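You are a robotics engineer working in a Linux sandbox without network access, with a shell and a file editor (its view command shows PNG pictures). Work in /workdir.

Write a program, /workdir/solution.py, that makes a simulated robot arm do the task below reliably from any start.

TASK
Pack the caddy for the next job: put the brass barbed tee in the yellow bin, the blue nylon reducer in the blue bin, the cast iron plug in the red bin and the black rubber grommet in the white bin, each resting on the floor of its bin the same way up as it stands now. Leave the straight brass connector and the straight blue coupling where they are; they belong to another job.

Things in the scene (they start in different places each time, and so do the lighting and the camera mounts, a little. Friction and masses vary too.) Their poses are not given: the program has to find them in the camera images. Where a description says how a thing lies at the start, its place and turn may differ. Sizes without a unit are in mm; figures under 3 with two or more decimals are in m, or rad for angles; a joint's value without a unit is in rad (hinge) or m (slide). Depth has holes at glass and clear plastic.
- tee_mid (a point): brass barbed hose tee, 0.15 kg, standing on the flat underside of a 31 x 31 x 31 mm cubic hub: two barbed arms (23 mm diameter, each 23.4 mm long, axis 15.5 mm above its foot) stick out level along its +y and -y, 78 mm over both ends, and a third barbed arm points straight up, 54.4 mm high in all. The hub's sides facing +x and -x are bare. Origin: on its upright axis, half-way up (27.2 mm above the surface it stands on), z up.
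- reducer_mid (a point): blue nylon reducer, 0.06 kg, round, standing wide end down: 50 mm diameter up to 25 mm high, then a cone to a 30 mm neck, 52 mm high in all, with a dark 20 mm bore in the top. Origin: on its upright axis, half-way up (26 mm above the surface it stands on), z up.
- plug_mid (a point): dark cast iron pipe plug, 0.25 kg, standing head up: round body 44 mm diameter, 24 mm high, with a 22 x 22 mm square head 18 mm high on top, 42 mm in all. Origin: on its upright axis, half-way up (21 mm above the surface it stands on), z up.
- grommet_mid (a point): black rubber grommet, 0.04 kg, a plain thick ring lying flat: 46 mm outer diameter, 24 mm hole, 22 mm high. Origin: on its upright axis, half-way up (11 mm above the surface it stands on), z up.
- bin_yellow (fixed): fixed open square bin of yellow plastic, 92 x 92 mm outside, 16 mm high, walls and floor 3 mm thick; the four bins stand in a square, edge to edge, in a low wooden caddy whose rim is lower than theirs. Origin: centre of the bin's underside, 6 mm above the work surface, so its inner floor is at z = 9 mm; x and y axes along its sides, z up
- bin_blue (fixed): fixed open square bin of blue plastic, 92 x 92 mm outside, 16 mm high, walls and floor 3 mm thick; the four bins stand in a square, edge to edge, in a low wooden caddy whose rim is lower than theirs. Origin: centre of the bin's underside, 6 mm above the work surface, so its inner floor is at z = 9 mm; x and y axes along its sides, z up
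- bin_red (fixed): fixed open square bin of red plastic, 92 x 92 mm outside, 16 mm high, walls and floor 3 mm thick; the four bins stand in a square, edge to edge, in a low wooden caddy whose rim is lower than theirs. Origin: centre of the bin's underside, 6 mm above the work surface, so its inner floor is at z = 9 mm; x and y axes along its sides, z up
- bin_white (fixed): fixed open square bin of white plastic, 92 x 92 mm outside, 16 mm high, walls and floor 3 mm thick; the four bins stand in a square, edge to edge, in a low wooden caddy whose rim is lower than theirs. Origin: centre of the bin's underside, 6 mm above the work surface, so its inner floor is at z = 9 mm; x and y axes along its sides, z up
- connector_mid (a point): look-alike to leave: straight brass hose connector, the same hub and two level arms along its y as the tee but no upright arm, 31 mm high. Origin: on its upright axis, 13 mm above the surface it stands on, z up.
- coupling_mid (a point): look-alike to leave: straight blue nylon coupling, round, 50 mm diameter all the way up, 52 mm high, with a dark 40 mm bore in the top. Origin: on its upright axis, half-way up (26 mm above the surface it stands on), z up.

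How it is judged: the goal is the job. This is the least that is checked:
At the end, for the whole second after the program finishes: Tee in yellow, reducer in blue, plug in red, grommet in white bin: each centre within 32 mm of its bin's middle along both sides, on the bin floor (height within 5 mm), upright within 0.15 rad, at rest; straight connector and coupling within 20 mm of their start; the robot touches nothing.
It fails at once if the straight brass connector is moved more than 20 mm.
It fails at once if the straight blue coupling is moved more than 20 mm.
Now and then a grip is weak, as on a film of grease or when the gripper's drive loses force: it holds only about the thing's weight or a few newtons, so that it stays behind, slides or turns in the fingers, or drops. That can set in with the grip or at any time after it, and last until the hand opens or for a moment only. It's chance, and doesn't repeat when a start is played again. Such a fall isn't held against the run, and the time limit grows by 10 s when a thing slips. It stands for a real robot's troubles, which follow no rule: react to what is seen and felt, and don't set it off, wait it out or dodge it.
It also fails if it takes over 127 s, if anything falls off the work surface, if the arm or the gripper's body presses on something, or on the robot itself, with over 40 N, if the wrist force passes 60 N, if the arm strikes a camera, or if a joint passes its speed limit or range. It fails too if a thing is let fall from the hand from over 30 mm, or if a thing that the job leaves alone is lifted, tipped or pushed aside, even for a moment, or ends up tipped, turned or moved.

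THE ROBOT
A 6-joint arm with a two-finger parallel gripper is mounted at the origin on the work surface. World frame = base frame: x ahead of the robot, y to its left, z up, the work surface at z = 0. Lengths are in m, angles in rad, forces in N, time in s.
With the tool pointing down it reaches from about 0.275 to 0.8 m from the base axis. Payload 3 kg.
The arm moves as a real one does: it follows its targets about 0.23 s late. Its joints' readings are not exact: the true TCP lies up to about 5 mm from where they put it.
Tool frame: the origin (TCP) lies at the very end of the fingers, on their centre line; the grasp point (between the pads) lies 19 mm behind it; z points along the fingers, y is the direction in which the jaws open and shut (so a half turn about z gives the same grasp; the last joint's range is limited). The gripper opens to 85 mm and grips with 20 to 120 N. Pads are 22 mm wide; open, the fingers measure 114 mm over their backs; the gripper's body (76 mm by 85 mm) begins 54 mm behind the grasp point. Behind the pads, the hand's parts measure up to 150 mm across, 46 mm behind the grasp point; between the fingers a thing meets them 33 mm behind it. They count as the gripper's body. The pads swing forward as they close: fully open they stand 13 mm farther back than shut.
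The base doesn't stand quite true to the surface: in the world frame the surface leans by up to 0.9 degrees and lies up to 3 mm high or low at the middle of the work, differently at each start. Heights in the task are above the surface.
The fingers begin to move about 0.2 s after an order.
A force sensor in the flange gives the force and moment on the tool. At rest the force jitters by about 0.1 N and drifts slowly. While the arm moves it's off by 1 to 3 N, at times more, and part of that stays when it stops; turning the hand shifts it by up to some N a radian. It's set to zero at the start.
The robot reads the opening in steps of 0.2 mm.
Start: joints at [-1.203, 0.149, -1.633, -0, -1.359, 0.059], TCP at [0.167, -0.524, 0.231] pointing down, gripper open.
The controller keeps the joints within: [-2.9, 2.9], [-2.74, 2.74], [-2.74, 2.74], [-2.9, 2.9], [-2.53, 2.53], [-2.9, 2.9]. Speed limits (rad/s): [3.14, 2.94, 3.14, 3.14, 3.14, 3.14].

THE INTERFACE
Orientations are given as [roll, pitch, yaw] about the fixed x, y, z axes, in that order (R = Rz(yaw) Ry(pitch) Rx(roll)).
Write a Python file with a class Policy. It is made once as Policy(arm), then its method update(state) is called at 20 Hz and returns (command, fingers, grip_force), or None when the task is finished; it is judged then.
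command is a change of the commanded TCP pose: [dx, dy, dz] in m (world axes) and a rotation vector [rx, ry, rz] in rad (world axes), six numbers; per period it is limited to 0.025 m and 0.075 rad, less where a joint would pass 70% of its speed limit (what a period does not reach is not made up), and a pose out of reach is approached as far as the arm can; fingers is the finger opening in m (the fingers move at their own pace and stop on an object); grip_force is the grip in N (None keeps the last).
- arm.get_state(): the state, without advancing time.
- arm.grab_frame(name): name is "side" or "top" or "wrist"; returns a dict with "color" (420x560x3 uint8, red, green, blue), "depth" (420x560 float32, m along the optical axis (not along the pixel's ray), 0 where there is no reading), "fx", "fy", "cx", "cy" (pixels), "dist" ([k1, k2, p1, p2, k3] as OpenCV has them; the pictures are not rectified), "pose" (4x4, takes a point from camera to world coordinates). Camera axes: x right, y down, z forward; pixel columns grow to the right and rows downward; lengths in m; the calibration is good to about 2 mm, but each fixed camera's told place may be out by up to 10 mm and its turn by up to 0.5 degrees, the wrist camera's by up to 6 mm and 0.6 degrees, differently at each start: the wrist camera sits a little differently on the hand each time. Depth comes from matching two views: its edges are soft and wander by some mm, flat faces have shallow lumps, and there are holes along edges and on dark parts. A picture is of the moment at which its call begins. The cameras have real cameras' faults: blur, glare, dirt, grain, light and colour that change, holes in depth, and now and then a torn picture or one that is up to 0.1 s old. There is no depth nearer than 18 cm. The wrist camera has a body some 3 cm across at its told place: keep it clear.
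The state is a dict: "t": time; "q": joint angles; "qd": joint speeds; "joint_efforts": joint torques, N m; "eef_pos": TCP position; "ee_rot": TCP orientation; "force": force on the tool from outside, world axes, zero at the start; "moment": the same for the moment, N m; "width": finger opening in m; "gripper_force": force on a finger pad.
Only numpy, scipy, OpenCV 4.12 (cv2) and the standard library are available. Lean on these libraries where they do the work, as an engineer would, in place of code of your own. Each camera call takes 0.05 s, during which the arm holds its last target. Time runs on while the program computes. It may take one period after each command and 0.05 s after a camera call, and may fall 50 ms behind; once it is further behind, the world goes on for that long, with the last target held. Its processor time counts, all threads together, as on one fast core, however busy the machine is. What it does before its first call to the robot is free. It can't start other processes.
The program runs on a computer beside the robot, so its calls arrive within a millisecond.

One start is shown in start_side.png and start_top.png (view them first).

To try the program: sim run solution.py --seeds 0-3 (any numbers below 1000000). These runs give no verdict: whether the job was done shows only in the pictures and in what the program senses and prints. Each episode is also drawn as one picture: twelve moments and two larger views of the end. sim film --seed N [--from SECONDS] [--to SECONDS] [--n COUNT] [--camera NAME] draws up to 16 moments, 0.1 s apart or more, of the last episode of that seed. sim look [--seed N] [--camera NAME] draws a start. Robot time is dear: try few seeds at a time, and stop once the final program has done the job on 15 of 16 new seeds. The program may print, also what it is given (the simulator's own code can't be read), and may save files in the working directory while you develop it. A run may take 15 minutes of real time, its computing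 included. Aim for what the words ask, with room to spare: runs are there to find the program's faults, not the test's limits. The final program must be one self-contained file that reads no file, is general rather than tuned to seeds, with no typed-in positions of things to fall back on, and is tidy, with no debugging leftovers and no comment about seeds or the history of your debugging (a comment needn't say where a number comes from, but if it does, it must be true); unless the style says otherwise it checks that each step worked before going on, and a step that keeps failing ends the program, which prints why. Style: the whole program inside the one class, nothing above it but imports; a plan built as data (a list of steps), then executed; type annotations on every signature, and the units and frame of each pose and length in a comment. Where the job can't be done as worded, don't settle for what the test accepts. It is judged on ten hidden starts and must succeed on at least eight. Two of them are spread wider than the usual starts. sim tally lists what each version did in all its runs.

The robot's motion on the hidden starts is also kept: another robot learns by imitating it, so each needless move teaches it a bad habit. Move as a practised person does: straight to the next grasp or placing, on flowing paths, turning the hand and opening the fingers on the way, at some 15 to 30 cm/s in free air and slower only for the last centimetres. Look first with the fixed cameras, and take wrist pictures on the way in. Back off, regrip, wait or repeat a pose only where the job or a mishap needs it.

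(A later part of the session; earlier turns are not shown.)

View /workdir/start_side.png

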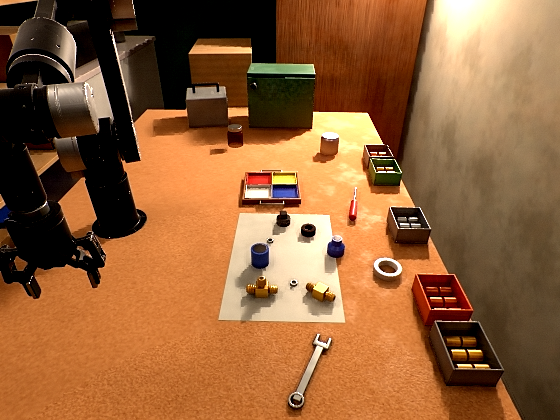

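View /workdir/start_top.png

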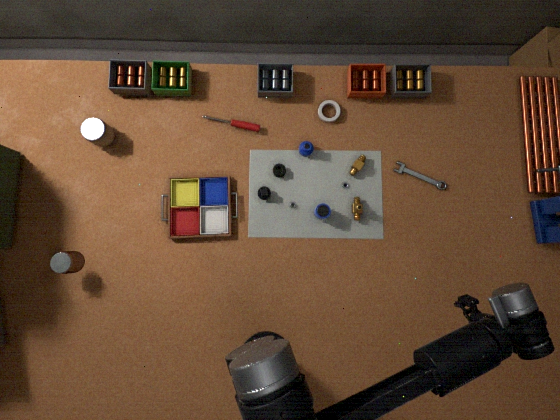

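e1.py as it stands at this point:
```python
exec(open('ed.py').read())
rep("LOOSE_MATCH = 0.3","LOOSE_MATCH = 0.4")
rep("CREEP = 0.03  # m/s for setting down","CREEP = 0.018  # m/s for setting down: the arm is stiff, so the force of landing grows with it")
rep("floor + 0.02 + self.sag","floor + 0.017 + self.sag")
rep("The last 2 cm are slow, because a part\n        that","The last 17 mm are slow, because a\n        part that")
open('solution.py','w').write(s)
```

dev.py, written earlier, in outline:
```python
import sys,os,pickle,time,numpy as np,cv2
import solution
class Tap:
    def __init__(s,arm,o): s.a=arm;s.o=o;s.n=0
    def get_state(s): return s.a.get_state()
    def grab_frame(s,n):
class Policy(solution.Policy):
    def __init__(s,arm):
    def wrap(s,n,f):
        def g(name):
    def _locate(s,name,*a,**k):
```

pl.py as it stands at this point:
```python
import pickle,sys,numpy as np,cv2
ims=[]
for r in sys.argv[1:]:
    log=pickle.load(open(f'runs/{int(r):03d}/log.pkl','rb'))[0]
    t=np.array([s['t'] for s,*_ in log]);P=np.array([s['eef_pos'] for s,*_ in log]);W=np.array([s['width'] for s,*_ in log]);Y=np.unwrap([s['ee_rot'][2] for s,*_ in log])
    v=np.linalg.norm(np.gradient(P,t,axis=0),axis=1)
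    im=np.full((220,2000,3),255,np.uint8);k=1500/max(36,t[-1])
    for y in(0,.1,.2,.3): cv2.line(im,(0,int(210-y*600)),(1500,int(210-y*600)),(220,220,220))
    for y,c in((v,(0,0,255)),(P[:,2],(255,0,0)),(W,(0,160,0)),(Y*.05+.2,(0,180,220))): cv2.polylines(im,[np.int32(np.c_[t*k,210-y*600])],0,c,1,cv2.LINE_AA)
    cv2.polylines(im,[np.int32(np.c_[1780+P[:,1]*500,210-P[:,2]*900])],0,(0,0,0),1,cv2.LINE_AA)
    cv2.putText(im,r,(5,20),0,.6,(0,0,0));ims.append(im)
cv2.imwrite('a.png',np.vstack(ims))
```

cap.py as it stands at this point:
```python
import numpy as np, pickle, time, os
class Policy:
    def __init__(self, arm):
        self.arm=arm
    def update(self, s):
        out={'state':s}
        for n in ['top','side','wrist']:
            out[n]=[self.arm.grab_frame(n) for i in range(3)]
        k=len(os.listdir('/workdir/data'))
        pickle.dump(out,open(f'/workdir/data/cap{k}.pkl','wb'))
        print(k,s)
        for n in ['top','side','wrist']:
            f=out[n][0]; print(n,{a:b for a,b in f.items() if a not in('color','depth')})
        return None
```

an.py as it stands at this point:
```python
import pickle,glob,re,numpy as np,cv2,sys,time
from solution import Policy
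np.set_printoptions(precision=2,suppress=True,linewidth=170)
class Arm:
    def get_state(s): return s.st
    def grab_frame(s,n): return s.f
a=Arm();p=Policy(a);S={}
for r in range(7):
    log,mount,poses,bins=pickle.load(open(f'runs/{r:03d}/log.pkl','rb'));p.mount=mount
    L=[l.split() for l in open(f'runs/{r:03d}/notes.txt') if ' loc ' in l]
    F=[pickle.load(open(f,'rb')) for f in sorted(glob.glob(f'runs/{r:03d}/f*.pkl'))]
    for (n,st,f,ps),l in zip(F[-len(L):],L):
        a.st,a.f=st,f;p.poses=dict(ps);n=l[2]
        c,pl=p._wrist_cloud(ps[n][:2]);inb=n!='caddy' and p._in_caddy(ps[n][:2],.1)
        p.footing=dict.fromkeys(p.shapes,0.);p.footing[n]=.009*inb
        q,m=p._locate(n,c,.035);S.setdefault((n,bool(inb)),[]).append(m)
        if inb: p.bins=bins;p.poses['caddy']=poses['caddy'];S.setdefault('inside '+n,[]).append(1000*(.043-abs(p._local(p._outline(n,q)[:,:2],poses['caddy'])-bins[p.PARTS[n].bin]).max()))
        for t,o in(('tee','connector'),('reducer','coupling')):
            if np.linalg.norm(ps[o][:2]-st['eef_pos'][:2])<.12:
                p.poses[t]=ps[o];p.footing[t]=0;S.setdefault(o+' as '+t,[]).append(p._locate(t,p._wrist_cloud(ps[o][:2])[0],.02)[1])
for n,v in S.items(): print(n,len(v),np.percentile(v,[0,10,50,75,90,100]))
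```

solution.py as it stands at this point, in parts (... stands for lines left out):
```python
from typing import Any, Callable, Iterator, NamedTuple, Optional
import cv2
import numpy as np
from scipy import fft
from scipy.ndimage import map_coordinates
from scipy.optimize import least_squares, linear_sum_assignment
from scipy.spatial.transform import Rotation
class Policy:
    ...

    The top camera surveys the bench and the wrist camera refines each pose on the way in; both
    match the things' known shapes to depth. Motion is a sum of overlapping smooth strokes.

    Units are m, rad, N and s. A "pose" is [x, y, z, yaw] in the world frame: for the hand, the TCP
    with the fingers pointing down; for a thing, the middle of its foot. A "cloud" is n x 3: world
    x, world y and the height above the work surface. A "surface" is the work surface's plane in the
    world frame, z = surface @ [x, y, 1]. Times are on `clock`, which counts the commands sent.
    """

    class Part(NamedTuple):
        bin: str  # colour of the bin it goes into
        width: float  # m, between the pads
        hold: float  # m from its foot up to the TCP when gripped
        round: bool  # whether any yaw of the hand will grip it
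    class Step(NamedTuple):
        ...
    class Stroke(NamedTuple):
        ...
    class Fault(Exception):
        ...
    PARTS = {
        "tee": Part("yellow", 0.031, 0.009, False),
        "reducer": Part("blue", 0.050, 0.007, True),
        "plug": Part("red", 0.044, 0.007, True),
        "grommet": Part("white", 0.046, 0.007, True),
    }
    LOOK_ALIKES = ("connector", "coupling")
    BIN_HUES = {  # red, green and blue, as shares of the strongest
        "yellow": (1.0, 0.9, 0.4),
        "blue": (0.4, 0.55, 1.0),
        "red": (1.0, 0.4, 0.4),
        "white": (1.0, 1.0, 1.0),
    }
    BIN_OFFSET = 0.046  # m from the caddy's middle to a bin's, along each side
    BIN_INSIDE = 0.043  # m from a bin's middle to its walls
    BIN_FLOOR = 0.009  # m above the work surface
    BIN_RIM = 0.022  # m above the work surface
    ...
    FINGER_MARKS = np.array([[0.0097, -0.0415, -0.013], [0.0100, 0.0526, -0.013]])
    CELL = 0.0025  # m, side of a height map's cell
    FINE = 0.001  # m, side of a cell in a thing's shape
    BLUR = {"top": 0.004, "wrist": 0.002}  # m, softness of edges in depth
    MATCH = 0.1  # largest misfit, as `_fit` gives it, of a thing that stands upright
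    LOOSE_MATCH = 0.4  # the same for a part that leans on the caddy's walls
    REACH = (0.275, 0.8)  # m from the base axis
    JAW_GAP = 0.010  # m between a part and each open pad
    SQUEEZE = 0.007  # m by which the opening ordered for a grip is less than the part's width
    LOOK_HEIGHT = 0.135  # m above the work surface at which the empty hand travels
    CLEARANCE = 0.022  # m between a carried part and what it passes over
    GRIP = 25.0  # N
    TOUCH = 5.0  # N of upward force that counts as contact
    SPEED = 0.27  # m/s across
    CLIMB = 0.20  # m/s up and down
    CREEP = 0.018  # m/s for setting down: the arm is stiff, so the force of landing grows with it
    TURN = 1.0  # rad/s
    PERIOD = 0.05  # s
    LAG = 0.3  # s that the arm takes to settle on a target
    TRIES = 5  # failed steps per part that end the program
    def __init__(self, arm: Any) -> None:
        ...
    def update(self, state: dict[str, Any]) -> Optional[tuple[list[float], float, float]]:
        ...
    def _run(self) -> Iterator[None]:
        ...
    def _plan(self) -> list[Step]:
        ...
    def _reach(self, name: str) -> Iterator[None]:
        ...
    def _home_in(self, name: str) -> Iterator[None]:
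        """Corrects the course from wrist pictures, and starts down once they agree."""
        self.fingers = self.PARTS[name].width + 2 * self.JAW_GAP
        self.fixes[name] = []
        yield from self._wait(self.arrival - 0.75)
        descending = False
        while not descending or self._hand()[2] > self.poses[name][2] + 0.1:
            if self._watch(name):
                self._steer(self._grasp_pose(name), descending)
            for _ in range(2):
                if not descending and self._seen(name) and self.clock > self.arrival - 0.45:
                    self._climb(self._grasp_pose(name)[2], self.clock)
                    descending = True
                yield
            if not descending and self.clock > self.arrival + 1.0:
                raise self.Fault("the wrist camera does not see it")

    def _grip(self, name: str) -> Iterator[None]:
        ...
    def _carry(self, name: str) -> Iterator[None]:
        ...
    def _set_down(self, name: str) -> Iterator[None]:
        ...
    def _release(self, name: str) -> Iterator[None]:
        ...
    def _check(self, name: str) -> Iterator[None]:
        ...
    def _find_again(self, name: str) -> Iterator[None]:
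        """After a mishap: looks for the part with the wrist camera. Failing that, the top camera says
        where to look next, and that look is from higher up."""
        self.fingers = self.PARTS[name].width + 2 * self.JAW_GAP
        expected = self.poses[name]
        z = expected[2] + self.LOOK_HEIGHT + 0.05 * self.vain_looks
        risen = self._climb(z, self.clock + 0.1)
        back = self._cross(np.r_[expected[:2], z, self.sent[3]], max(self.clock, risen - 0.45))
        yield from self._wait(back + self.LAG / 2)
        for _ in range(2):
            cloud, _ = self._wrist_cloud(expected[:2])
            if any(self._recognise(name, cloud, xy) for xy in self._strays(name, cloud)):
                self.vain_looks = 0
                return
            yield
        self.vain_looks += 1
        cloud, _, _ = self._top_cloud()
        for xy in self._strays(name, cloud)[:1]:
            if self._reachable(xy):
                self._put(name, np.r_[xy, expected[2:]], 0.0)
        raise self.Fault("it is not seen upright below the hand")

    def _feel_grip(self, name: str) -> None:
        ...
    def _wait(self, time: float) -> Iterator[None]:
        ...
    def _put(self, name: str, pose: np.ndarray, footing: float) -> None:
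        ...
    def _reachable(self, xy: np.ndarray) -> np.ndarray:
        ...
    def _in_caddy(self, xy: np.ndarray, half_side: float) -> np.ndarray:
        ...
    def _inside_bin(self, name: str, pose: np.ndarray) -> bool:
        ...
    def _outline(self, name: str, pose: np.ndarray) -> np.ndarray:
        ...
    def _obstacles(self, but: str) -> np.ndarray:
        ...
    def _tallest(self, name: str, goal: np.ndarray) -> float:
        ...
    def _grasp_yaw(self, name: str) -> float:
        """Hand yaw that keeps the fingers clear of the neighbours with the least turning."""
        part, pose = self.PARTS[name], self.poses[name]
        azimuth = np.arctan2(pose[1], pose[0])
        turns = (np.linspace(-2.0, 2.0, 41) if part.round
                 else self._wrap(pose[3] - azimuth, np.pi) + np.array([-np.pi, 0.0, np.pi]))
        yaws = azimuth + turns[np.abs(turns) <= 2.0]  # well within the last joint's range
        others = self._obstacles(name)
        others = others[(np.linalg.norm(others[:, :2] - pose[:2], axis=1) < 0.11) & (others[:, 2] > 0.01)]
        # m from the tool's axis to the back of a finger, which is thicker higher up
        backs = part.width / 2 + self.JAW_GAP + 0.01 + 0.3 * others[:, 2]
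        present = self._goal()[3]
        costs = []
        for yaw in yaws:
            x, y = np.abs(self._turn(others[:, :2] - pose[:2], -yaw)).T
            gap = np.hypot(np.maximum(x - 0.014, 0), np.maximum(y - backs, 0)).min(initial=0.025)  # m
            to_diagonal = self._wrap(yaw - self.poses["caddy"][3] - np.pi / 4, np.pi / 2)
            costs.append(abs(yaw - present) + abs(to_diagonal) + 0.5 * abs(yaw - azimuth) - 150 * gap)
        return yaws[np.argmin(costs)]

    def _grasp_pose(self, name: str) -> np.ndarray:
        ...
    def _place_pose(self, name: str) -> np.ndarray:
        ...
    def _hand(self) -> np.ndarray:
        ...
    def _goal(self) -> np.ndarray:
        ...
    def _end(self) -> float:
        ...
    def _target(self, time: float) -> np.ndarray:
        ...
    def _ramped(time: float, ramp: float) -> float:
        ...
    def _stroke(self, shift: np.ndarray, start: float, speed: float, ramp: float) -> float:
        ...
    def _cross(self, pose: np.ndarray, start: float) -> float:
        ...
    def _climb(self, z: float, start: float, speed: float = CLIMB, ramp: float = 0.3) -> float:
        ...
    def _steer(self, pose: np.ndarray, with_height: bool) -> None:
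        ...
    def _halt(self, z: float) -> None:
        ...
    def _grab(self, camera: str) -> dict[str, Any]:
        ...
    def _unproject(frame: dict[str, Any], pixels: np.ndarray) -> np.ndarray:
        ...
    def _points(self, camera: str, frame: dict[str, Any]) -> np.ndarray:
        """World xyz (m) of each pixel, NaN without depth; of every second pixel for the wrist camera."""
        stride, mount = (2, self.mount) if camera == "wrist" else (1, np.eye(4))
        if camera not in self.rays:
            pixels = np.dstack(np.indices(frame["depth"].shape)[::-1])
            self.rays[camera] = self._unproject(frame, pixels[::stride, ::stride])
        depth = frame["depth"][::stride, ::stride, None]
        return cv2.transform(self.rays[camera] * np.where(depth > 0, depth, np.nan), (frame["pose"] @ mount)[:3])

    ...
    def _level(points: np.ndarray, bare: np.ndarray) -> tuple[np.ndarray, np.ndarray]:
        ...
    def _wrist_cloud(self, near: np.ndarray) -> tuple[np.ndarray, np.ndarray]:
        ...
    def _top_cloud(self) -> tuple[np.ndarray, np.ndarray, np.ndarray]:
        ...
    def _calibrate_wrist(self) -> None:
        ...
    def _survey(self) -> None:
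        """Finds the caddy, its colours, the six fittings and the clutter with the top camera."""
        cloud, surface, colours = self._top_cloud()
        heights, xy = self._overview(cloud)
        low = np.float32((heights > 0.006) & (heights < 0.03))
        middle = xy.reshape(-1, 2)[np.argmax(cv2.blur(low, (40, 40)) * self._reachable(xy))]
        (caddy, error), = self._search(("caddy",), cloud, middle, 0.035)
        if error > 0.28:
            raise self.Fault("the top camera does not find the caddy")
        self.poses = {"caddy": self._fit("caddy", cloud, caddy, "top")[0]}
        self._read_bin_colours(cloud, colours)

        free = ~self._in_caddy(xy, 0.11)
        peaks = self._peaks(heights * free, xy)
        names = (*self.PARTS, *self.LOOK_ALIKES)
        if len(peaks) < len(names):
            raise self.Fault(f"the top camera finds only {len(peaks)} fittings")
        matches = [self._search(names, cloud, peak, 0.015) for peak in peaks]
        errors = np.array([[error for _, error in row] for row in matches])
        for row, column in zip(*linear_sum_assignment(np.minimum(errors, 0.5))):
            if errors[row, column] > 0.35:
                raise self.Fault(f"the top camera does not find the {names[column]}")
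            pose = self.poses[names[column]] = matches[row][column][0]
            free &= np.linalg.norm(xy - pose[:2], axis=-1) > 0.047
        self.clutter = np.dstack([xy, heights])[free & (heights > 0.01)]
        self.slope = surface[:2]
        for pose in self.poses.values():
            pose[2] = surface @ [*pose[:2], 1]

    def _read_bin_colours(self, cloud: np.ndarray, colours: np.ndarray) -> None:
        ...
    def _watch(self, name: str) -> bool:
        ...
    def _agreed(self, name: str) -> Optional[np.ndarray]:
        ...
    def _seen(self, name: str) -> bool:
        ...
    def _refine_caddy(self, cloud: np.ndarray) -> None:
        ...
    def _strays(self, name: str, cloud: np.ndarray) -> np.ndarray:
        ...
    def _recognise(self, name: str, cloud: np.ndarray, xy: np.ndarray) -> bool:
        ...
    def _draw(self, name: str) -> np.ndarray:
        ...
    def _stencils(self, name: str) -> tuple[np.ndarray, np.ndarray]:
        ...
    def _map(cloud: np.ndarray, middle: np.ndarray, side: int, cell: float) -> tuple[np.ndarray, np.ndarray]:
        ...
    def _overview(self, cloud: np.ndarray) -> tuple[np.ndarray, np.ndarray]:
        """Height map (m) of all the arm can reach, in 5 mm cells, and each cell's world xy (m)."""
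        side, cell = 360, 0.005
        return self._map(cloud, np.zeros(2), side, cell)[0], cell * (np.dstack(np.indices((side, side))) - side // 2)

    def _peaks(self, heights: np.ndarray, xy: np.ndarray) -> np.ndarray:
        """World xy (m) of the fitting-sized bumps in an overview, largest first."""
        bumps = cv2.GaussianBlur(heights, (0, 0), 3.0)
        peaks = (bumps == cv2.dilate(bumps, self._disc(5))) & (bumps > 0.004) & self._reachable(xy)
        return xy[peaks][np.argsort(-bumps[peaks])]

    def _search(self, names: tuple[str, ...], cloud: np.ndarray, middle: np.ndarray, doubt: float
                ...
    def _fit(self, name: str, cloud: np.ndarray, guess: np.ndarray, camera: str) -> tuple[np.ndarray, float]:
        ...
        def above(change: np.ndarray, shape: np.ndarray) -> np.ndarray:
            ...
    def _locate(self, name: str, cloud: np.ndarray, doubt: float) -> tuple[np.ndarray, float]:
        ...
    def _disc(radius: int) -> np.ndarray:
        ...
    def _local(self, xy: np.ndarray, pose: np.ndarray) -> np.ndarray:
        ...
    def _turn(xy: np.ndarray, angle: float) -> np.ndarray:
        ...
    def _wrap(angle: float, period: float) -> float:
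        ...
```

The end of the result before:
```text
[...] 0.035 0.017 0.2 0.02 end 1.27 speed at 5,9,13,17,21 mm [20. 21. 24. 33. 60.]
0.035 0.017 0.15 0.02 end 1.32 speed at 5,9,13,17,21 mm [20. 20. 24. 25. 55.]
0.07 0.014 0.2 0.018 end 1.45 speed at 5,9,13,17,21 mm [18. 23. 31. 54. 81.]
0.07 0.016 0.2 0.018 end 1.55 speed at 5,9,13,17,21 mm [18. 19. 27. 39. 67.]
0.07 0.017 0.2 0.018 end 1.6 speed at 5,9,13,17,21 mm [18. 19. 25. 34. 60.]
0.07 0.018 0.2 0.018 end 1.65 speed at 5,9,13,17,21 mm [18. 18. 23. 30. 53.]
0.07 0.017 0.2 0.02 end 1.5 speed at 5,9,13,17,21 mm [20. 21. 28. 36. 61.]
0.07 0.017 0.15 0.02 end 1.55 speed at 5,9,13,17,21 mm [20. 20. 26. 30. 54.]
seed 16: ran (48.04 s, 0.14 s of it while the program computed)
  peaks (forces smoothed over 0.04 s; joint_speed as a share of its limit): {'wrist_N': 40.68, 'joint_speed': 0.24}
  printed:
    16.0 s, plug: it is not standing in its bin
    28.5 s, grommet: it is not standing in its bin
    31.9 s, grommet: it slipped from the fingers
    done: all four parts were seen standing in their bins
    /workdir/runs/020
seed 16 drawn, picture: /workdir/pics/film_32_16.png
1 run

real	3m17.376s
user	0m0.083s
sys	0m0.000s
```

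```bash
cd /workdir; cat > e1.py <<'E'
exec(open('ed.py').read())
rep("self._disc(5))) & (bumps","self._disc(2))) & (bumps")
rep("free &= np.linalg.norm(xy - pose[:2], axis=-1) > 0.047",'''radius = 0.047 if names[column] in ("tee", "connector") else 0.036  # m, with the blur
            free &= np.linalg.norm(xy - pose[:2], axis=-1) > radius''')
rep("free & (heights > 0.01)]","free & (heights > 0.007)]")
rep('''        others = others[(np.linalg.norm(others[:, :2] - pose[:2], axis=1) < 0.11) & (others[:, 2] > 0.01)]
''','''        tips = self._grasp_pose(name)[2] - pose[2] + self.footing[name]  # m above the surface
        others = others[(np.linalg.norm(others[:, :2] - pose[:2], axis=1) < 0.11) & (others[:, 2] > tips + 0.001)]
''')
open('solution.py','w').write(s)
E
python3 e1.py; cat > off2.py <<'E'
import pickle,time,numpy as np,sys,glob,cv2
from solution import Policy
np.set_printoptions(precision=3,suppress=True,linewidth=190)
class Arm:
    def __init__(s,d): s.d=d;s.i=0
    def get_state(s): return s.d['state']
    def grab_frame(s,n): s.i+=1; return s.d[n][s.i%3]
D=[pickle.load(open(f'data/cap{k}.pkl','rb')) for k in range(8)]
for r in (7,8,10,11,12,13,14,15,16,19):
    F=[pickle.load(open(f,'rb')) for f in sorted(glob.glob(f'runs/{r:03d}/f*.pkl'))[:10]]
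    D.append(dict(state=F[0][1],top=[f[2] for f in F if f[0]=='top'],wrist=[f[2] for f in F if f[0]=='wrist']))
ims=[]
for d in D:
    p=Policy(Arm(d)); p.state=d['state'];p.origin=p.sent=p._hand();p._survey()
    im=np.full((400,660,3),255,np.uint8);px=lambda q:(int(300-q[1]*700)+0,int((.88-q[0])*700))
    for q in p._obstacles(''): cv2.circle(im,px(q),1,(int(255-q[2].clip(0,.06)*4000),160,int(q[2].clip(0,.06)*4000)),-1)
    for n,part in p.PARTS.items():
        y=p._grasp_yaw(n);c=p.poses[n][:2];w=part.width/2+.01
        for sg in(1,-1): cv2.polylines(im,[np.array([px(c+p._turn(np.array([a,sg*b]),y)) for a,b in((-.011,w),(.011,w),(.011,w+.0145),(-.011,w+.0145))])],1,(0,0,0))
        p.origin[3]=p._wrap(-.8,9)
    ims.append(im)
    p.top_error=np.zeros(2);c=p._top_cloud()[0];print([np.round((p._strays(n,c)[:1]-p.poses[n][:2])*1000).tolist() for n in p.PARTS],len(p._strays('plug',c)))
cv2.imwrite('a.png',np.vstack([np.hstack(ims[i:i+3]) for i in range(0,18,3)]))
F=[pickle.load(open(f,'rb')) for f in sorted(glob.glob(f'runs/007/f*.pkl'))];p.mount=pickle.load(open('runs/007/log.pkl','rb'))[1]
for n,st,f,ps in F:
    if 6.5<st['t']<9.3:
        p.arm.grab_frame=lambda c:f;p.poses=ps;c,pl=p._wrist_cloud(ps['caddy'][:2]);b=~p._in_caddy(c[:,:2],.115)
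        print(st['t'],pl,pl@[*ps['caddy'][:2],1],b.sum(),c[b].min(0),c[b].max(0),p._locate('caddy',c,.03))
E
OPENBLAS_NUM_THREADS=1 python3 off2.py
```

View /workdir/a.png

```text
[[[0.0, 0.0]], [[2.0, 3.0]], [[2.0, -3.0]], [[0.0, 0.0]]] 1
[[[0.0, 0.0]], [[0.0, 3.0]], [[0.0, 3.0]], [[2.0, -3.0]]] 1
[[[0.0, 0.0]], [[-3.0, 0.0]], [[0.0, -3.0]], [[-5.0, -3.0]]] 2
[[[-3.0, 0.0]], [[0.0, 0.0]], [[0.0, 0.0]], [[0.0, -3.0]]] 1
[[[3.0, 0.0]], [[0.0, 2.0]], [[0.0, 2.0]], [[0.0, 3.0]]] 2
[[[0.0, 0.0]], [[0.0, 0.0]], [[0.0, -3.0]], [[2.0, -3.0]]] 1
[[[2.0, 0.0]], [[0.0, -3.0]], [[-2.0, 0.0]], [[3.0, -3.0]]] 1
[[[3.0, -3.0]], [[3.0, -3.0]], [[2.0, -3.0]], [[-2.0, 3.0]]] 1
[[[3.0, -3.0]], [[-2.0, 0.0]], [[0.0, -2.0]], [[2.0, 0.0]]] 2
[[[0.0, 0.0]], [[2.0, 0.0]], [[2.0, 0.0]], [[-3.0, 0.0]]] 1
[[[-3.0, -3.0]], [[0.0, 3.0]], [[0.0, 3.0]], [[-7.0, 5.0]]] 1
[[[2.0, -3.0]], [[0.0, -3.0]], [[0.0, 0.0]], [[-2.0, 3.0]]] 2
[[[-3.0, -3.0]], [[-3.0, 3.0]], [[0.0, 0.0]], [[0.0, -3.0]]] 1
[[[0.0, 3.0]], [[0.0, 0.0]], [[2.0, 3.0]], [[-3.0, 0.0]]] 2
[[[3.0, 0.0]], [[0.0, -3.0]], [[2.0, 0.0]], [[-3.0, 3.0]]] 1
[[[0.0, 0.0]], [[-3.0, 0.0]], [[-3.0, 3.0]], [[5.0, -2.0]]] 1
[[[2.0, -3.0]], [[-3.0, -3.0]], [[0.0, 0.0]], [[0.0, 3.0]]] 1
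[[[-2.0, 3.0]], [[0.0, 0.0]], [[0.0, 0.0]], [[0.0, -5.0]]] 1
6.5917 [ 0.001 -0.006 -0.   ] -0.0008714906643336348 11430 [ 0.429  0.02  -0.003] [0.78  0.395 0.018] (array([ 0.611,  0.217, -0.001,  0.127]), np.float64(0.010385259631490788))
6.7417 [ 0.001 -0.007 -0.   ] -0.0008386560195042551 12576 [ 0.419  0.021 -0.003] [0.778 0.418 0.019] (array([ 0.611,  0.217, -0.001,  0.125]), np.float64(0.011138183083884442))
8.8417 [ 0.001 -0.005 -0.   ] -0.0007398961662057878 14188 [ 0.412  0.023 -0.003] [0.77  0.417 0.018] (array([ 0.611,  0.217, -0.001,  0.126]), 1.0)
```

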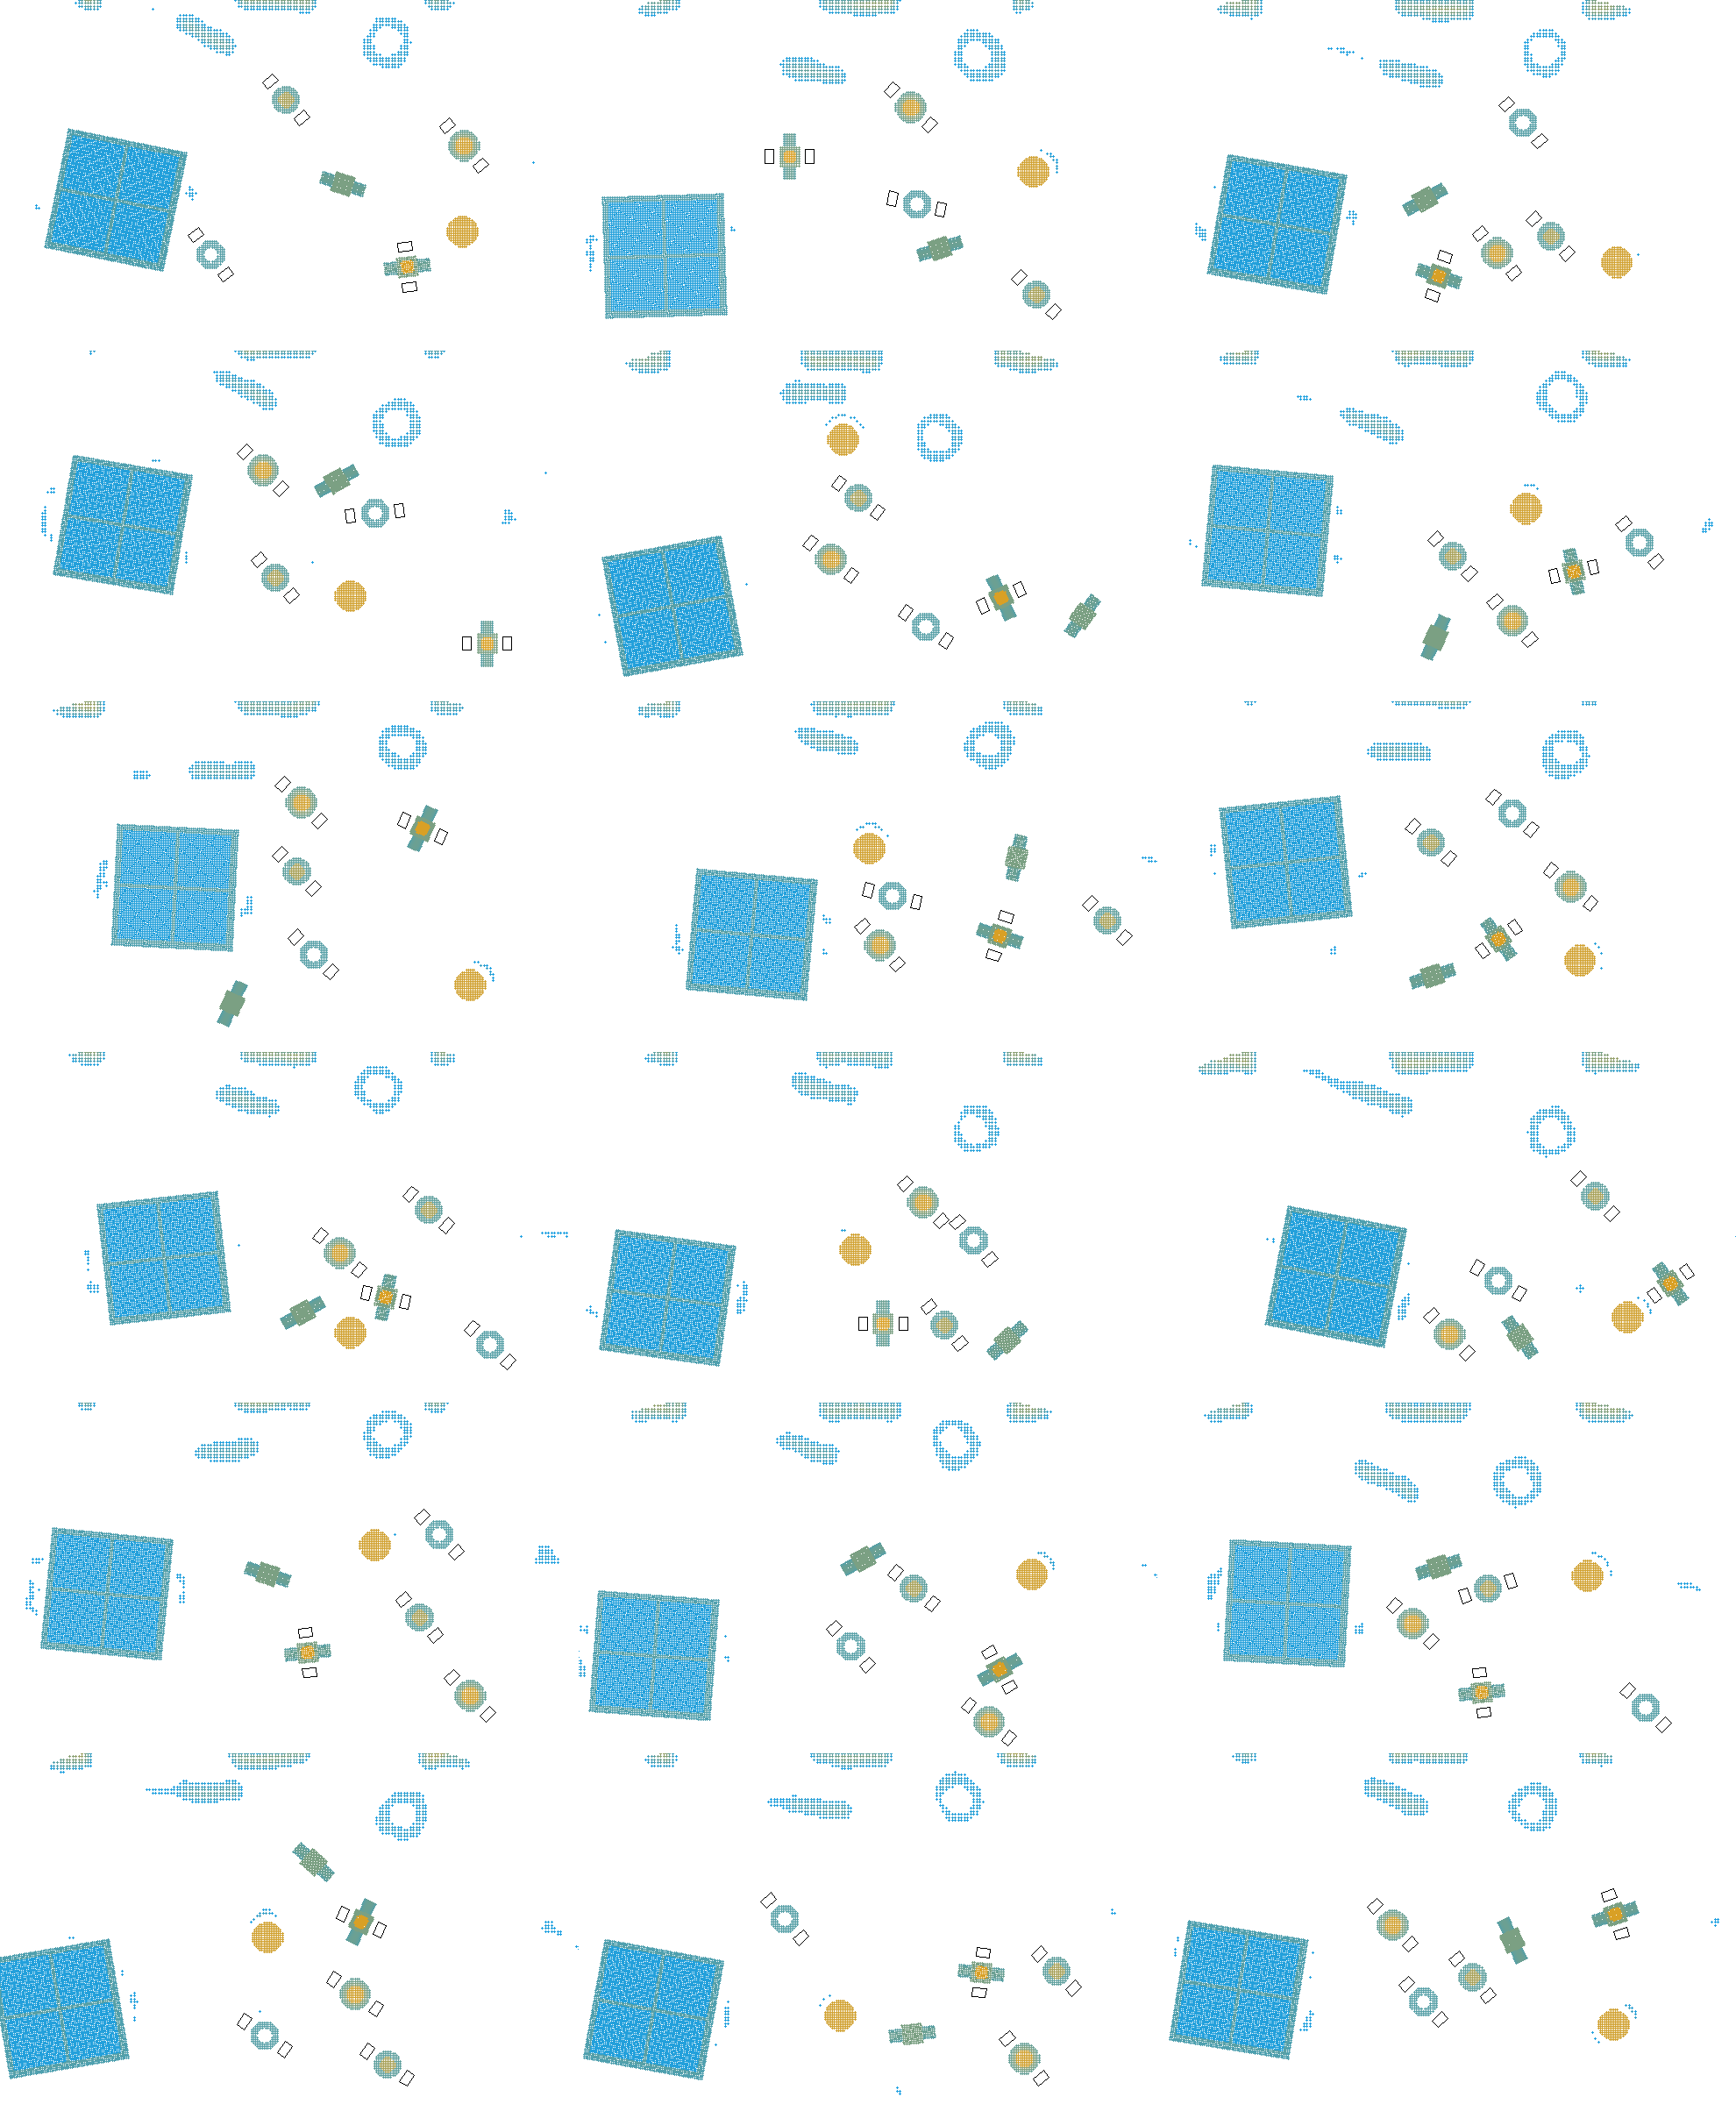

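```bash
cd /workdir; cat > e1.py <<'E'
exec(open('ed.py').read())
rep('''        self.clutter = np.dstack(''','''        # The caddy's handles are too thin for the top camera: allow for one on every side.
        local = np.abs(self._local(xy, self.poses["caddy"]))
        heights[(local.max(-1) < 0.128) & (local.min(-1) < 0.045)] = 0.018
        self.clutter = np.dstack(''')
open('solution.py','w').write(s)
E
python3 e1.py; cat > blind.py <<'E'
import sys,numpy as np
sys.path.insert(0,'/workdir')
import dev
class Policy(dev.Policy):
    """Test rig: lets go of the first part early in the carry, unnoticed by the fingers."""
    n=None;left=0
    def _feel_grip(s,n):
        if s.n is None and s._hand()[2]>.025: s.n=n;s.left=2
        if n!=s.n or s.failures[n]: super()._feel_grip(n)
    def update(s,st):
        r=super().update(st)
        if r and s.left: s.left-=1;return r[0],.06,r[2]
        return r
E
time sim run blind.py --seeds 13; grep -B2 -A3 _find_again runs/021/notes.txt | cut -c1-120; sim film --seed 13 --from 35 --to 45 --n 1 >/dev/null; grep -E '_grip tee|_carry tee' runs/021/notes.txt; python3 pl.py 21
```

```text
seed 13: ran (19.89 s, 0.49 s of it while the program computed)
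  peaks (forces smoothed over 0.04 s; joint_speed as a share of its limit): {'wrist_N': 13.22, 'joint_speed': 0.2}
  printed:
    9.8 s, reducer: it is not standing in its bin
    11.2 s, reducer: it is not seen upright below the hand
    14.8 s, reducer: it is not seen upright below the hand
    16.6 s, reducer: it is not seen upright below the hand
    18.5 s, reducer: it is not seen upright below the hand
    stopped: the reducer failed 5 times, last because it is not seen upright below the hand
    /workdir/runs/021
seed 13 drawn, picture: /workdir/pics/film_33_13.png
1 run
   9.66 loc reducer [ 0.6125  0.2898  0.0122 -0.8724] 1.00 hand [ 0.608   0.2558  0.1333 -0.8643]
   9.76 loc reducer [ 0.6125  0.2898  0.0122 -0.8724] 1.00 hand [ 0.6047  0.24    0.1361 -0.867 ]
9.81 _find_again reducer hand [ 0.6033  0.2322  0.1367 -0.8682] w 0.0659
11.16 _find_again reducer hand [ 0.6125  0.289   0.1479 -0.8713] w 0.0700
   14.46 loc reducer [ 0.3303 -0.329  -0.      0.    ] 0.24 hand [ 0.3265 -0.3205  0.1867 -0.8695]
   14.56 loc reducer [ 0.3302 -0.3288 -0.      0.    ] 0.25 hand [ 0.3256 -0.3227  0.186  -0.87  ]
14.76 _find_again reducer hand [ 0.3251 -0.3245  0.1857 -0.8705] w 0.0700
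   16.29 loc reducer [ 0.3289 -0.3307 -0.0001  0.    ] 0.27 hand [ 0.2858 -0.4777  0.2361 -0.8718]
   16.39 loc reducer [ 0.3289 -0.3308 -0.0001  0.    ] 0.25 hand [ 0.2854 -0.4789  0.2355 -0.8711]
16.59 _find_again reducer hand [ 0.2853 -0.4798  0.2351 -0.8706] w 0.0700
   18.21 loc reducer [ 0.33  -0.329 -0.     0.   ] 0.25 hand [ 0.3249 -0.3291  0.2871 -0.8712]
   18.31 loc reducer [ 0.3302 -0.3295 -0.0001  0.    ] 0.26 hand [ 0.3251 -0.3271  0.2863 -0.8713]

real	1m35.050s
user	0m0.072s
sys	0m0.028s
```

```bash
cd /workdir; sim film --seed 13 --from 3.6 --to 5.1 --n 16 --camera wrist; head -20 runs/021/notes.txt | cut -c1-120
```

View /workdir/pics/film_33_13.png

```text
picture: /workdir/pics/part_4_13.png
0.30 _reach reducer hand [ 0.1671 -0.5237  0.2308 -1.262 ] w 0.0854
0.30 _home_in reducer hand [ 0.1671 -0.5237  0.2308 -1.262 ] w 0.0854
   1.46 loc reducer [ 0.3943 -0.3441  0.0076  0.    ] 0.01 hand [ 0.2731 -0.441   0.1914 -1.0991]
   1.61 loc reducer [ 0.3948 -0.3444  0.0076  0.    ] 0.00 hand [ 0.2994 -0.4199  0.1819 -1.0576]
   1.76 loc reducer [ 0.3953 -0.3441  0.0016  0.    ] 0.00 hand [ 0.3218 -0.4027  0.1763 -1.0231]
   1.91 loc reducer [ 0.3956 -0.3442  0.0017  0.    ] 0.00 hand [ 0.3422 -0.3872  0.1707 -0.9905]
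   2.06 loc reducer [ 0.3959 -0.3444  0.0018  0.    ] 0.00 hand [ 0.3593 -0.3736  0.1621 -0.9599]
   2.21 loc reducer [ 0.3963 -0.3441  0.002   0.    ] 0.01 hand [ 0.3738 -0.3619  0.1515 -0.9334]
   2.36 loc reducer [ 0.3964 -0.3441  0.002   0.    ] 0.00 hand [ 0.3854 -0.3529  0.1378 -0.914 ]
   2.51 loc reducer [ 0.3965 -0.3439  0.0021  0.    ] 0.00 hand [ 0.3921 -0.3475  0.1197 -0.9032]
   2.66 loc reducer [ 0.3963 -0.3439  0.0021  0.    ] 0.00 hand [ 0.3949 -0.3454  0.0999 -0.8994]
2.76 _grip reducer hand [ 0.3957 -0.3449  0.0866 -0.8986] w 0.0700
3.66 _carry reducer hand [ 0.3968 -0.3445  0.0106 -0.8978] w 0.0488
6.61 _set_down reducer hand [ 0.5812  0.1974  0.1052 -0.8938] w 0.0430
   6.66 loc caddy [ 0.5627  0.2483  0.0048 -0.0858] 0.01 hand [ 0.5855  0.2101  0.1053 -0.8936]
   6.81 loc caddy [ 0.5627  0.2481  0.0048 -0.0881] 0.02 hand [ 0.596   0.2425  0.105  -0.8922]
8.56 _release reducer hand [ 0.6125  0.2898  0.0208 -0.8724] w 0.0430
8.81 _reach plug hand [ 0.6126  0.2898  0.0204 -0.8724] w 0.0490
9.01 _check reducer hand [ 0.6113  0.2891  0.0215 -0.8724] w 0.0659
   9.46 loc reducer [ 0.6125  0.2898  0.0122 -0.8724] 1.00 hand [ 0.6101  0.2822  0.1059 -0.8625]
```

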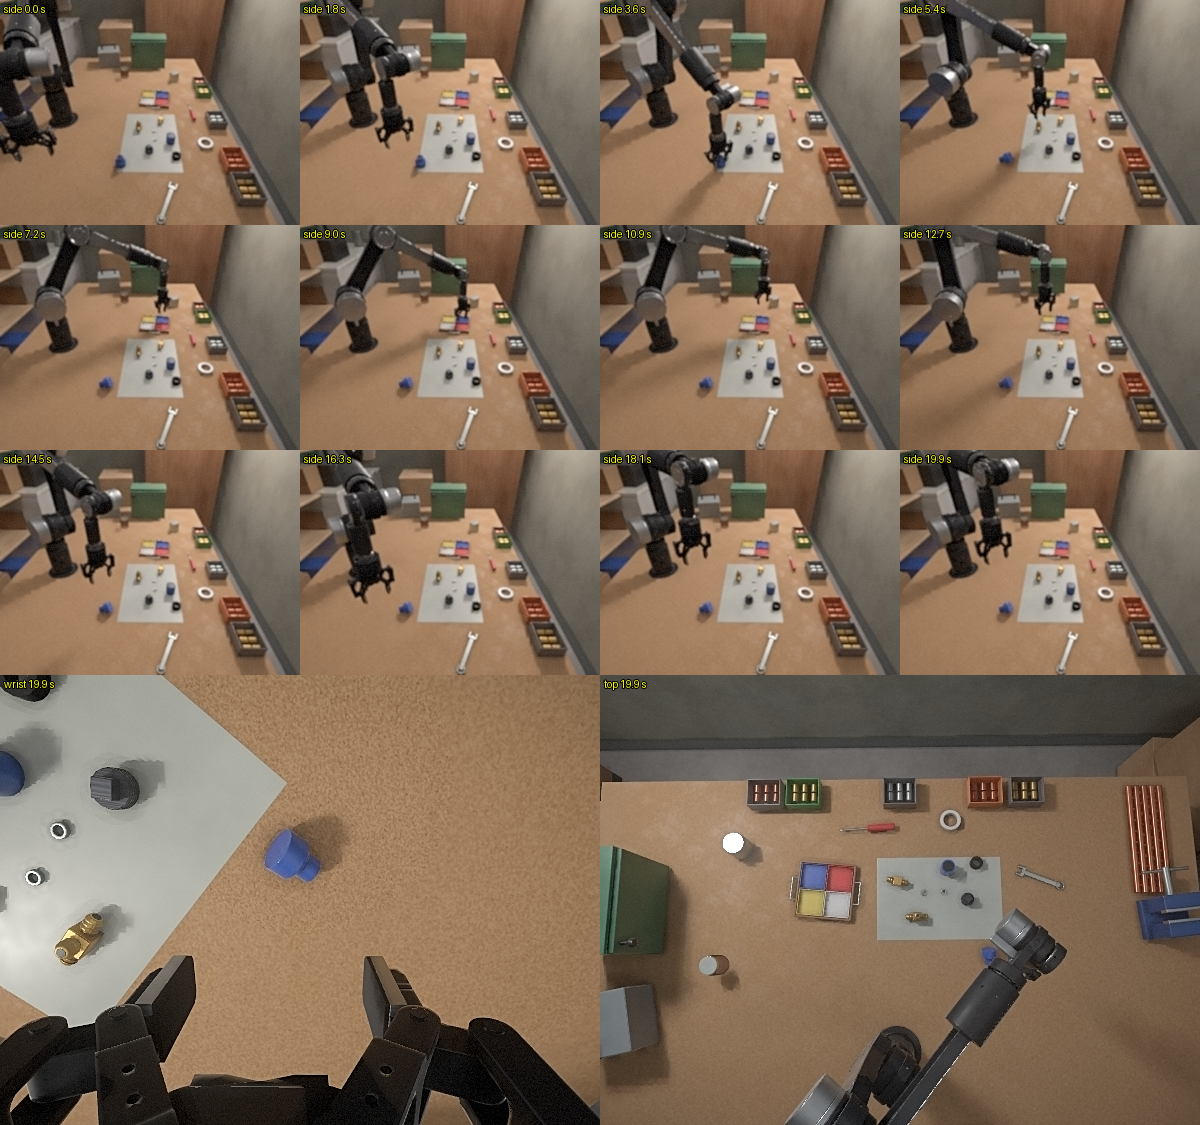

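```bash
cd /workdir; cat > e1.py <<'E'
exec(open('ed.py').read())
between('''        """After a mishap:''','''        self.fingers = self.PARTS[name].width + 2 * self.JAW_GAP
        expected''','''        """After a mishap: looks for the part with the wrist camera. Failing that, the next look is
        from higher up, over the likeliest bump that this camera or else the top one sees."""
''')
between('''            if any(self._recognise(''','''    def _feel_grip''','''            strays = self._strays(name, cloud)
            if any(self._recognise(name, cloud, xy) for xy in strays):
                self.vain_looks = 0
                return
            yield
        self.vain_looks += 1
        if len(strays) == 0:
            strays = self._strays(name, self._top_cloud()[0])
        if len(strays) == 0:
            raise self.Fault("neither the wrist nor the top camera sees it")
        self._put(name, np.r_[strays[0], expected[2:]], 0.0)
        raise self.Fault("it is not seen standing upright")

''')
rep('''        side, cell = 360, 0.005
        return self._map(cloud, np.zeros(2), side, cell)[0], cell * (np.dstack(np.indices((side, side))) - side // 2)
''','''        side, cell = 360, 0.005
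        heights, _ = self._map(cloud, np.zeros(2), side, cell)
        return heights, cell * (np.dstack(np.indices(heights.shape)) - side // 2)
''')
rep('''        others = others[(np.linalg.norm(others[:, :2] - pose[:2], axis=1) < 0.11) & (others[:, 2] > tips + 0.001)]
''','''        near = np.linalg.norm(others[:, :2] - pose[:2], axis=1) < 0.11  # m
        others = others[near & (others[:, 2] > tips + 0.001)]
''')
rep('''        return cv2.transform(self.rays[camera] * np.where(depth > 0, depth, np.nan), (frame["pose"] @ mount)[:3])
''','''        points = self.rays[camera] * np.where(depth > 0, depth, np.nan)  # m, camera frame
        return cv2.transform(points, (frame["pose"] @ mount)[:3])
''')
rep('''    world frame, z = surface @ [x, y, 1]. Times are on `clock`, which counts the commands sent.
''','''    world frame, z = surface @ [x, y, 1]. Heights and lengths written as bare numbers are in m unless
    marked otherwise. Times are on `clock`, which advances by one period with each command.
''')
open('solution.py','w').write(s)
E
python3 e1.py; awk 'length>116{print FILENAME": "FNR": "length}' solution.py; wc -l solution.py; sed -n 95,330p solution.py
```

```text
802 solution.py

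        self.poses: dict[str, np.ndarray] = {}  # pose of each thing
        self.footing = dict.fromkeys(self.shapes, 0.0)  # m from the work surface up to its foot
        self.fixes: dict[str, list[np.ndarray]] = {name: [] for name in self.shapes}  # wrist-seen poses
        self.bins: dict[str, np.ndarray] = {}  # xy of each bin's middle, m, caddy frame
        self.slope = np.zeros(2)  # rise of the work surface along world x and y, m per m
        self.top_error: Optional[np.ndarray] = None  # xy to add to the top camera's, m, world frame
        self.clutter = np.empty((0, 3))  # cloud of everything else on the bench
        self.caddy_views: list[np.ndarray] = []  # clouds
        self.askew: set[str] = set()  # parts that lean on the caddy's walls
        self.packed: set[str] = set()  # parts seen standing in their bins
        self.failures = dict.fromkeys(self.PARTS, 0)
        self.vain_looks = 0  # looks in a row that have not found a lost part

        self.state: dict[str, Any] = {}
        self.clock = 0.0  # s
        self.origin = np.zeros(4)  # hand pose to which the strokes add
        self.sent = np.zeros(4)  # hand pose commanded so far
        self.strokes: list[Policy.Stroke] = []
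        self.arrival = 0.0  # s at which the present crossing ends
        self.fingers = 0.085  # m, opening ordered
        self.hold = 0.0  # m from the held part's foot up to the TCP
        self.sag = 0.0  # m that the held part may have slid down
        self.job = self._run()

    def update(self, state: dict[str, Any]) -> Optional[tuple[list[float], float, float]]:
        self.state = state
        try:
            next(self.job)
        except StopIteration:
            return None
        self.clock += self.PERIOD
        step = self._target(self.clock) - self.sent
        step /= max(1.0, np.linalg.norm(step[:3]) / 0.02, abs(step[3]) / 0.06)  # m, rad per period
        self.sent = self.sent + step
        return [*step[:3], 0.0, 0.0, step[3]], self.fingers, self.GRIP

    # ---- The plan ----

    def _run(self) -> Iterator[None]:
        """Executes the plan. After a failed step it finds the part again and plans what is left."""
        self.origin = self.sent = self._hand()
        self._calibrate_wrist()
        for attempt in range(1, self.TRIES + 1):
            try:
                self._survey()
                break
            except self.Fault as fault:
                if attempt == self.TRIES:
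                    print(f"stopped: {fault}")
                    return

        plan: list[Policy.Step] = []
        while len(self.packed) < len(self.PARTS):
            plan = plan or self._plan()
            action, name = plan.pop(0)
            try:
                yield from action(name)
            except self.Fault as fault:
                print(f"{self.state['t']:.1f} s, {name}: {fault}")
                self._halt(max(self.sent[2], self._hand()[2] + 0.01))
                self.failures[name] += 1
                if self.failures[name] == self.TRIES:
                    print(f"stopped: the {name} failed {self.TRIES} times, last because {fault}")
                    return
                plan = [self.Step(self._find_again, name)]
        yield from self._wait(self._end() + self.LAG)
        print("done: all four parts were seen standing in their bins")

    def _plan(self) -> list[Step]:
        """Steps for the parts still to pack, nearest first. The tee is a close fit, so it goes last,
        when the caddy has been seen best. Each part is checked as the hand leaves for the next."""
        ranks = {name: (not part.round, np.linalg.norm(self.poses[name][:2] - self.sent[:2]))
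                 for name, part in self.PARTS.items() if name not in self.packed}
        order = sorted(ranks, key=ranks.get)
        plan = []
        for previous, name in zip([None, *order], order):
            plan.append(self.Step(self._reach, name))
            if previous:
                plan.append(self.Step(self._check, previous))
            plan += [self.Step(action, name) for action in
                     (self._home_in, self._grip, self._carry, self._set_down, self._release)]
        return [*plan, self.Step(self._check, order[-1])]

    # ---- The steps ----

    def _reach(self, name: str) -> Iterator[None]:
        """Sets off for a pose above the part, once the fingers are about to clear the last one."""
        goal = np.r_[self.poses[name][:2], self.poses[name][2] + self.LOOK_HEIGHT, self._grasp_yaw(name)]
        while self._target(self.clock + 0.1)[2] < self.poses["caddy"][2] + 0.07:
            yield
        self.arrival = self._cross(goal, self.clock)

    def _home_in(self, name: str) -> Iterator[None]:
        """Corrects the course from wrist pictures, and starts down once they agree."""
        self.fingers = self.PARTS[name].width + 2 * self.JAW_GAP
        self.fixes[name] = []
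        yield from self._wait(self.arrival - 0.75)
        descending = False
        while not descending or self._hand()[2] > self.poses[name][2] + 0.1:
            if self._watch(name):
                self._steer(self._grasp_pose(name), descending)
            for _ in range(2):
                if not descending and self._seen(name) and self.clock > self.arrival - 0.45:
                    self._climb(self._grasp_pose(name)[2], self.clock)
                    descending = True
                yield
            if not descending and self.clock > self.arrival + 1.0:
                raise self.Fault("the wrist camera does not see it")

    def _grip(self, name: str) -> Iterator[None]:
        """Comes down round the part and closes the fingers on it."""
        width = self.PARTS[name].width
        unloaded = self.state["force"][2]
        while self._hand()[2] > self._goal()[2] + 0.01:
            if self.state["force"][2] > unloaded + 2 * self.TOUCH or self.clock > self._end() + 1.0:
                raise self.Fault("the fingers met something on the way down")
            yield
        self.fingers = width - self.SQUEEZE
        deadline = self.clock + 0.7
        while self.state["gripper_force"] < self.GRIP / 2 and self.clock < deadline:
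            yield
        if abs(self.state["width"] - width) > 0.005:
            raise self.Fault(f"the fingers closed to {1000 * self.state['width']:.0f} mm")
        self.hold = self._hand()[2] - self.poses[name][2]
        self.sag = 0.012 if name in self.askew else 0.0
        self.askew.discard(name)

    def _carry(self, name: str) -> Iterator[None]:
        """Lifts the part over what lies in the way and takes it to its bin. The hand goes sideways
        only once its fingertips are above the part's top, lest they topple one that stays behind."""
        goal = self._place_pose(name)
        top = self.poses[name][2] + self.shapes[name].max()
        height = self._tallest(name, goal) + self.CLEARANCE + self.hold + self.sag
        if not self._seen("caddy"):
            height = max(height, 0.095)  # m, high enough for the wrist camera to have depth
        surface = max(self.poses[name][2] - self.footing[name], self.poses["caddy"][2])
        goal[2] = max(surface + height, top + 0.02)
        lifted = self._climb(goal[2], self.clock)
        while self.clock < lifted - 0.45 or self._target(self.clock + 0.15)[2] < top:
            self._feel_grip(name)
            yield
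        self.arrival = self._cross(goal, self.clock)
        while self.clock < self.arrival - 0.4:
            self._feel_grip(name)
            yield

    def _set_down(self, name: str) -> Iterator[None]:
        """Lowers the part until it meets the floor of its bin. The last 17 mm are slow, because a
        part that has slid down in the fingers lands early."""
        floor = self._place_pose(name)[2]
        lowered = self._climb(floor + 0.017 + self.sag, self.clock, 0.75 * self.CLIMB)
        self._climb(floor, max(lowered, self.arrival) - 0.2, self.CREEP, 0.2)
        forces = []
        while self.clock < self._end() + self.LAG / 2:
            self._feel_grip(name)
            forces.append(self.state["force"][2])
            height = self._hand()[2] - self.poses["caddy"][2]
            if height < 0.06 and forces[-1] > np.median(forces[-12:]) + self.TOUCH:
                self._halt(self._hand()[2])
                return
            if height > 0.075 and not self._seen("caddy") and len(forces) % 2 and self._watch("caddy"):
                self._steer(self._place_pose(name), True)
            yield

    def _release(self, name: str) -> Iterator[None]:
        """Opens the fingers and starts back up."""
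        held = self.state["width"]
        self.fingers = self.PARTS[name].width + 1.6 * self.JAW_GAP
        self._put(name, self._hand(), self.BIN_FLOOR)
        self._climb(self.poses["caddy"][2] + self.LOOK_HEIGHT, self.clock + 0.1)
        deadline = self.clock + 0.45
        while self.state["width"] < held + 0.001:
            if self.clock > deadline:
                raise self.Fault("the fingers do not open")
            yield

    def _check(self, name: str) -> Iterator[None]:
        """Sees, on the way up, that the part stands on the floor of its bin."""
        while self._hand()[2] < self.poses["caddy"][2] + 0.09 and self.clock < self._end() + self.LAG:
            yield
        released = self.poses[name]
        for _ in range(4):
            cloud, _ = self._wrist_cloud(released[:2])
            pose, misfit = self._locate(name, cloud, 0.02)
            yield
            if misfit < self.MATCH:
                if np.linalg.norm(pose[:2] - released[:2]) < 0.003:  # so the picture is not stale
                    self._refine_caddy(cloud)
                if self._inside_bin(name, pose):
                    self.poses[name] = pose
                    self.packed.add(name)
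                    return
        raise self.Fault("it is not standing in its bin")

    def _find_again(self, name: str) -> Iterator[None]:
        """After a mishap: looks for the part with the wrist camera. Failing that, the next look is
        from higher up, over the likeliest bump that this camera or else the top one sees."""
        self.fingers = self.PARTS[name].width + 2 * self.JAW_GAP
        expected = self.poses[name]
        z = expected[2] + self.LOOK_HEIGHT + 0.05 * self.vain_looks
        risen = self._climb(z, self.clock + 0.1)
        back = self._cross(np.r_[expected[:2], z, self.sent[3]], max(self.clock, risen - 0.45))
        yield from self._wait(back + self.LAG / 2)
        for _ in range(2):
            cloud, _ = self._wrist_cloud(expected[:2])
            strays = self._strays(name, cloud)
            if any(self._recognise(name, cloud, xy) for xy in strays):
                self.vain_looks = 0
                return
            yield
        self.vain_looks += 1
        if len(strays) == 0:
            strays = self._strays(name, self._top_cloud()[0])
        if len(strays) == 0:
            raise self.Fault("neither the wrist nor the top camera sees it")
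        self._put(name, np.r_[strays[0], expected[2:]], 0.0)
        raise self.Fault("it is not seen standing upright")

    def _feel_grip(self, name: str) -> None:
        """Notes a weak grip, and raises Fault if the fingers have closed past the part's width."""
        if self.state["gripper_force"] < self.GRIP / 2:
            self.sag = max(self.sag, 0.005)
        if self.state["width"] < self.PARTS[name].width - 0.7 * self.SQUEEZE:
            self._put(name, (self._hand() + self.sent) / 2, 0.0)  # it flies on a little
            raise self.Fault("it slipped from the fingers")

    def _wait(self, time: float) -> Iterator[None]:
        while self.clock < time:
            yield

    # ---- Where things are, and where the hand should go ----

    def _put(self, name: str, pose: np.ndarray, footing: float) -> None:
        """Records a part at the x, y and yaw of a pose, its foot a footing (m) above the surface."""
        caddy = self.poses["caddy"]
```

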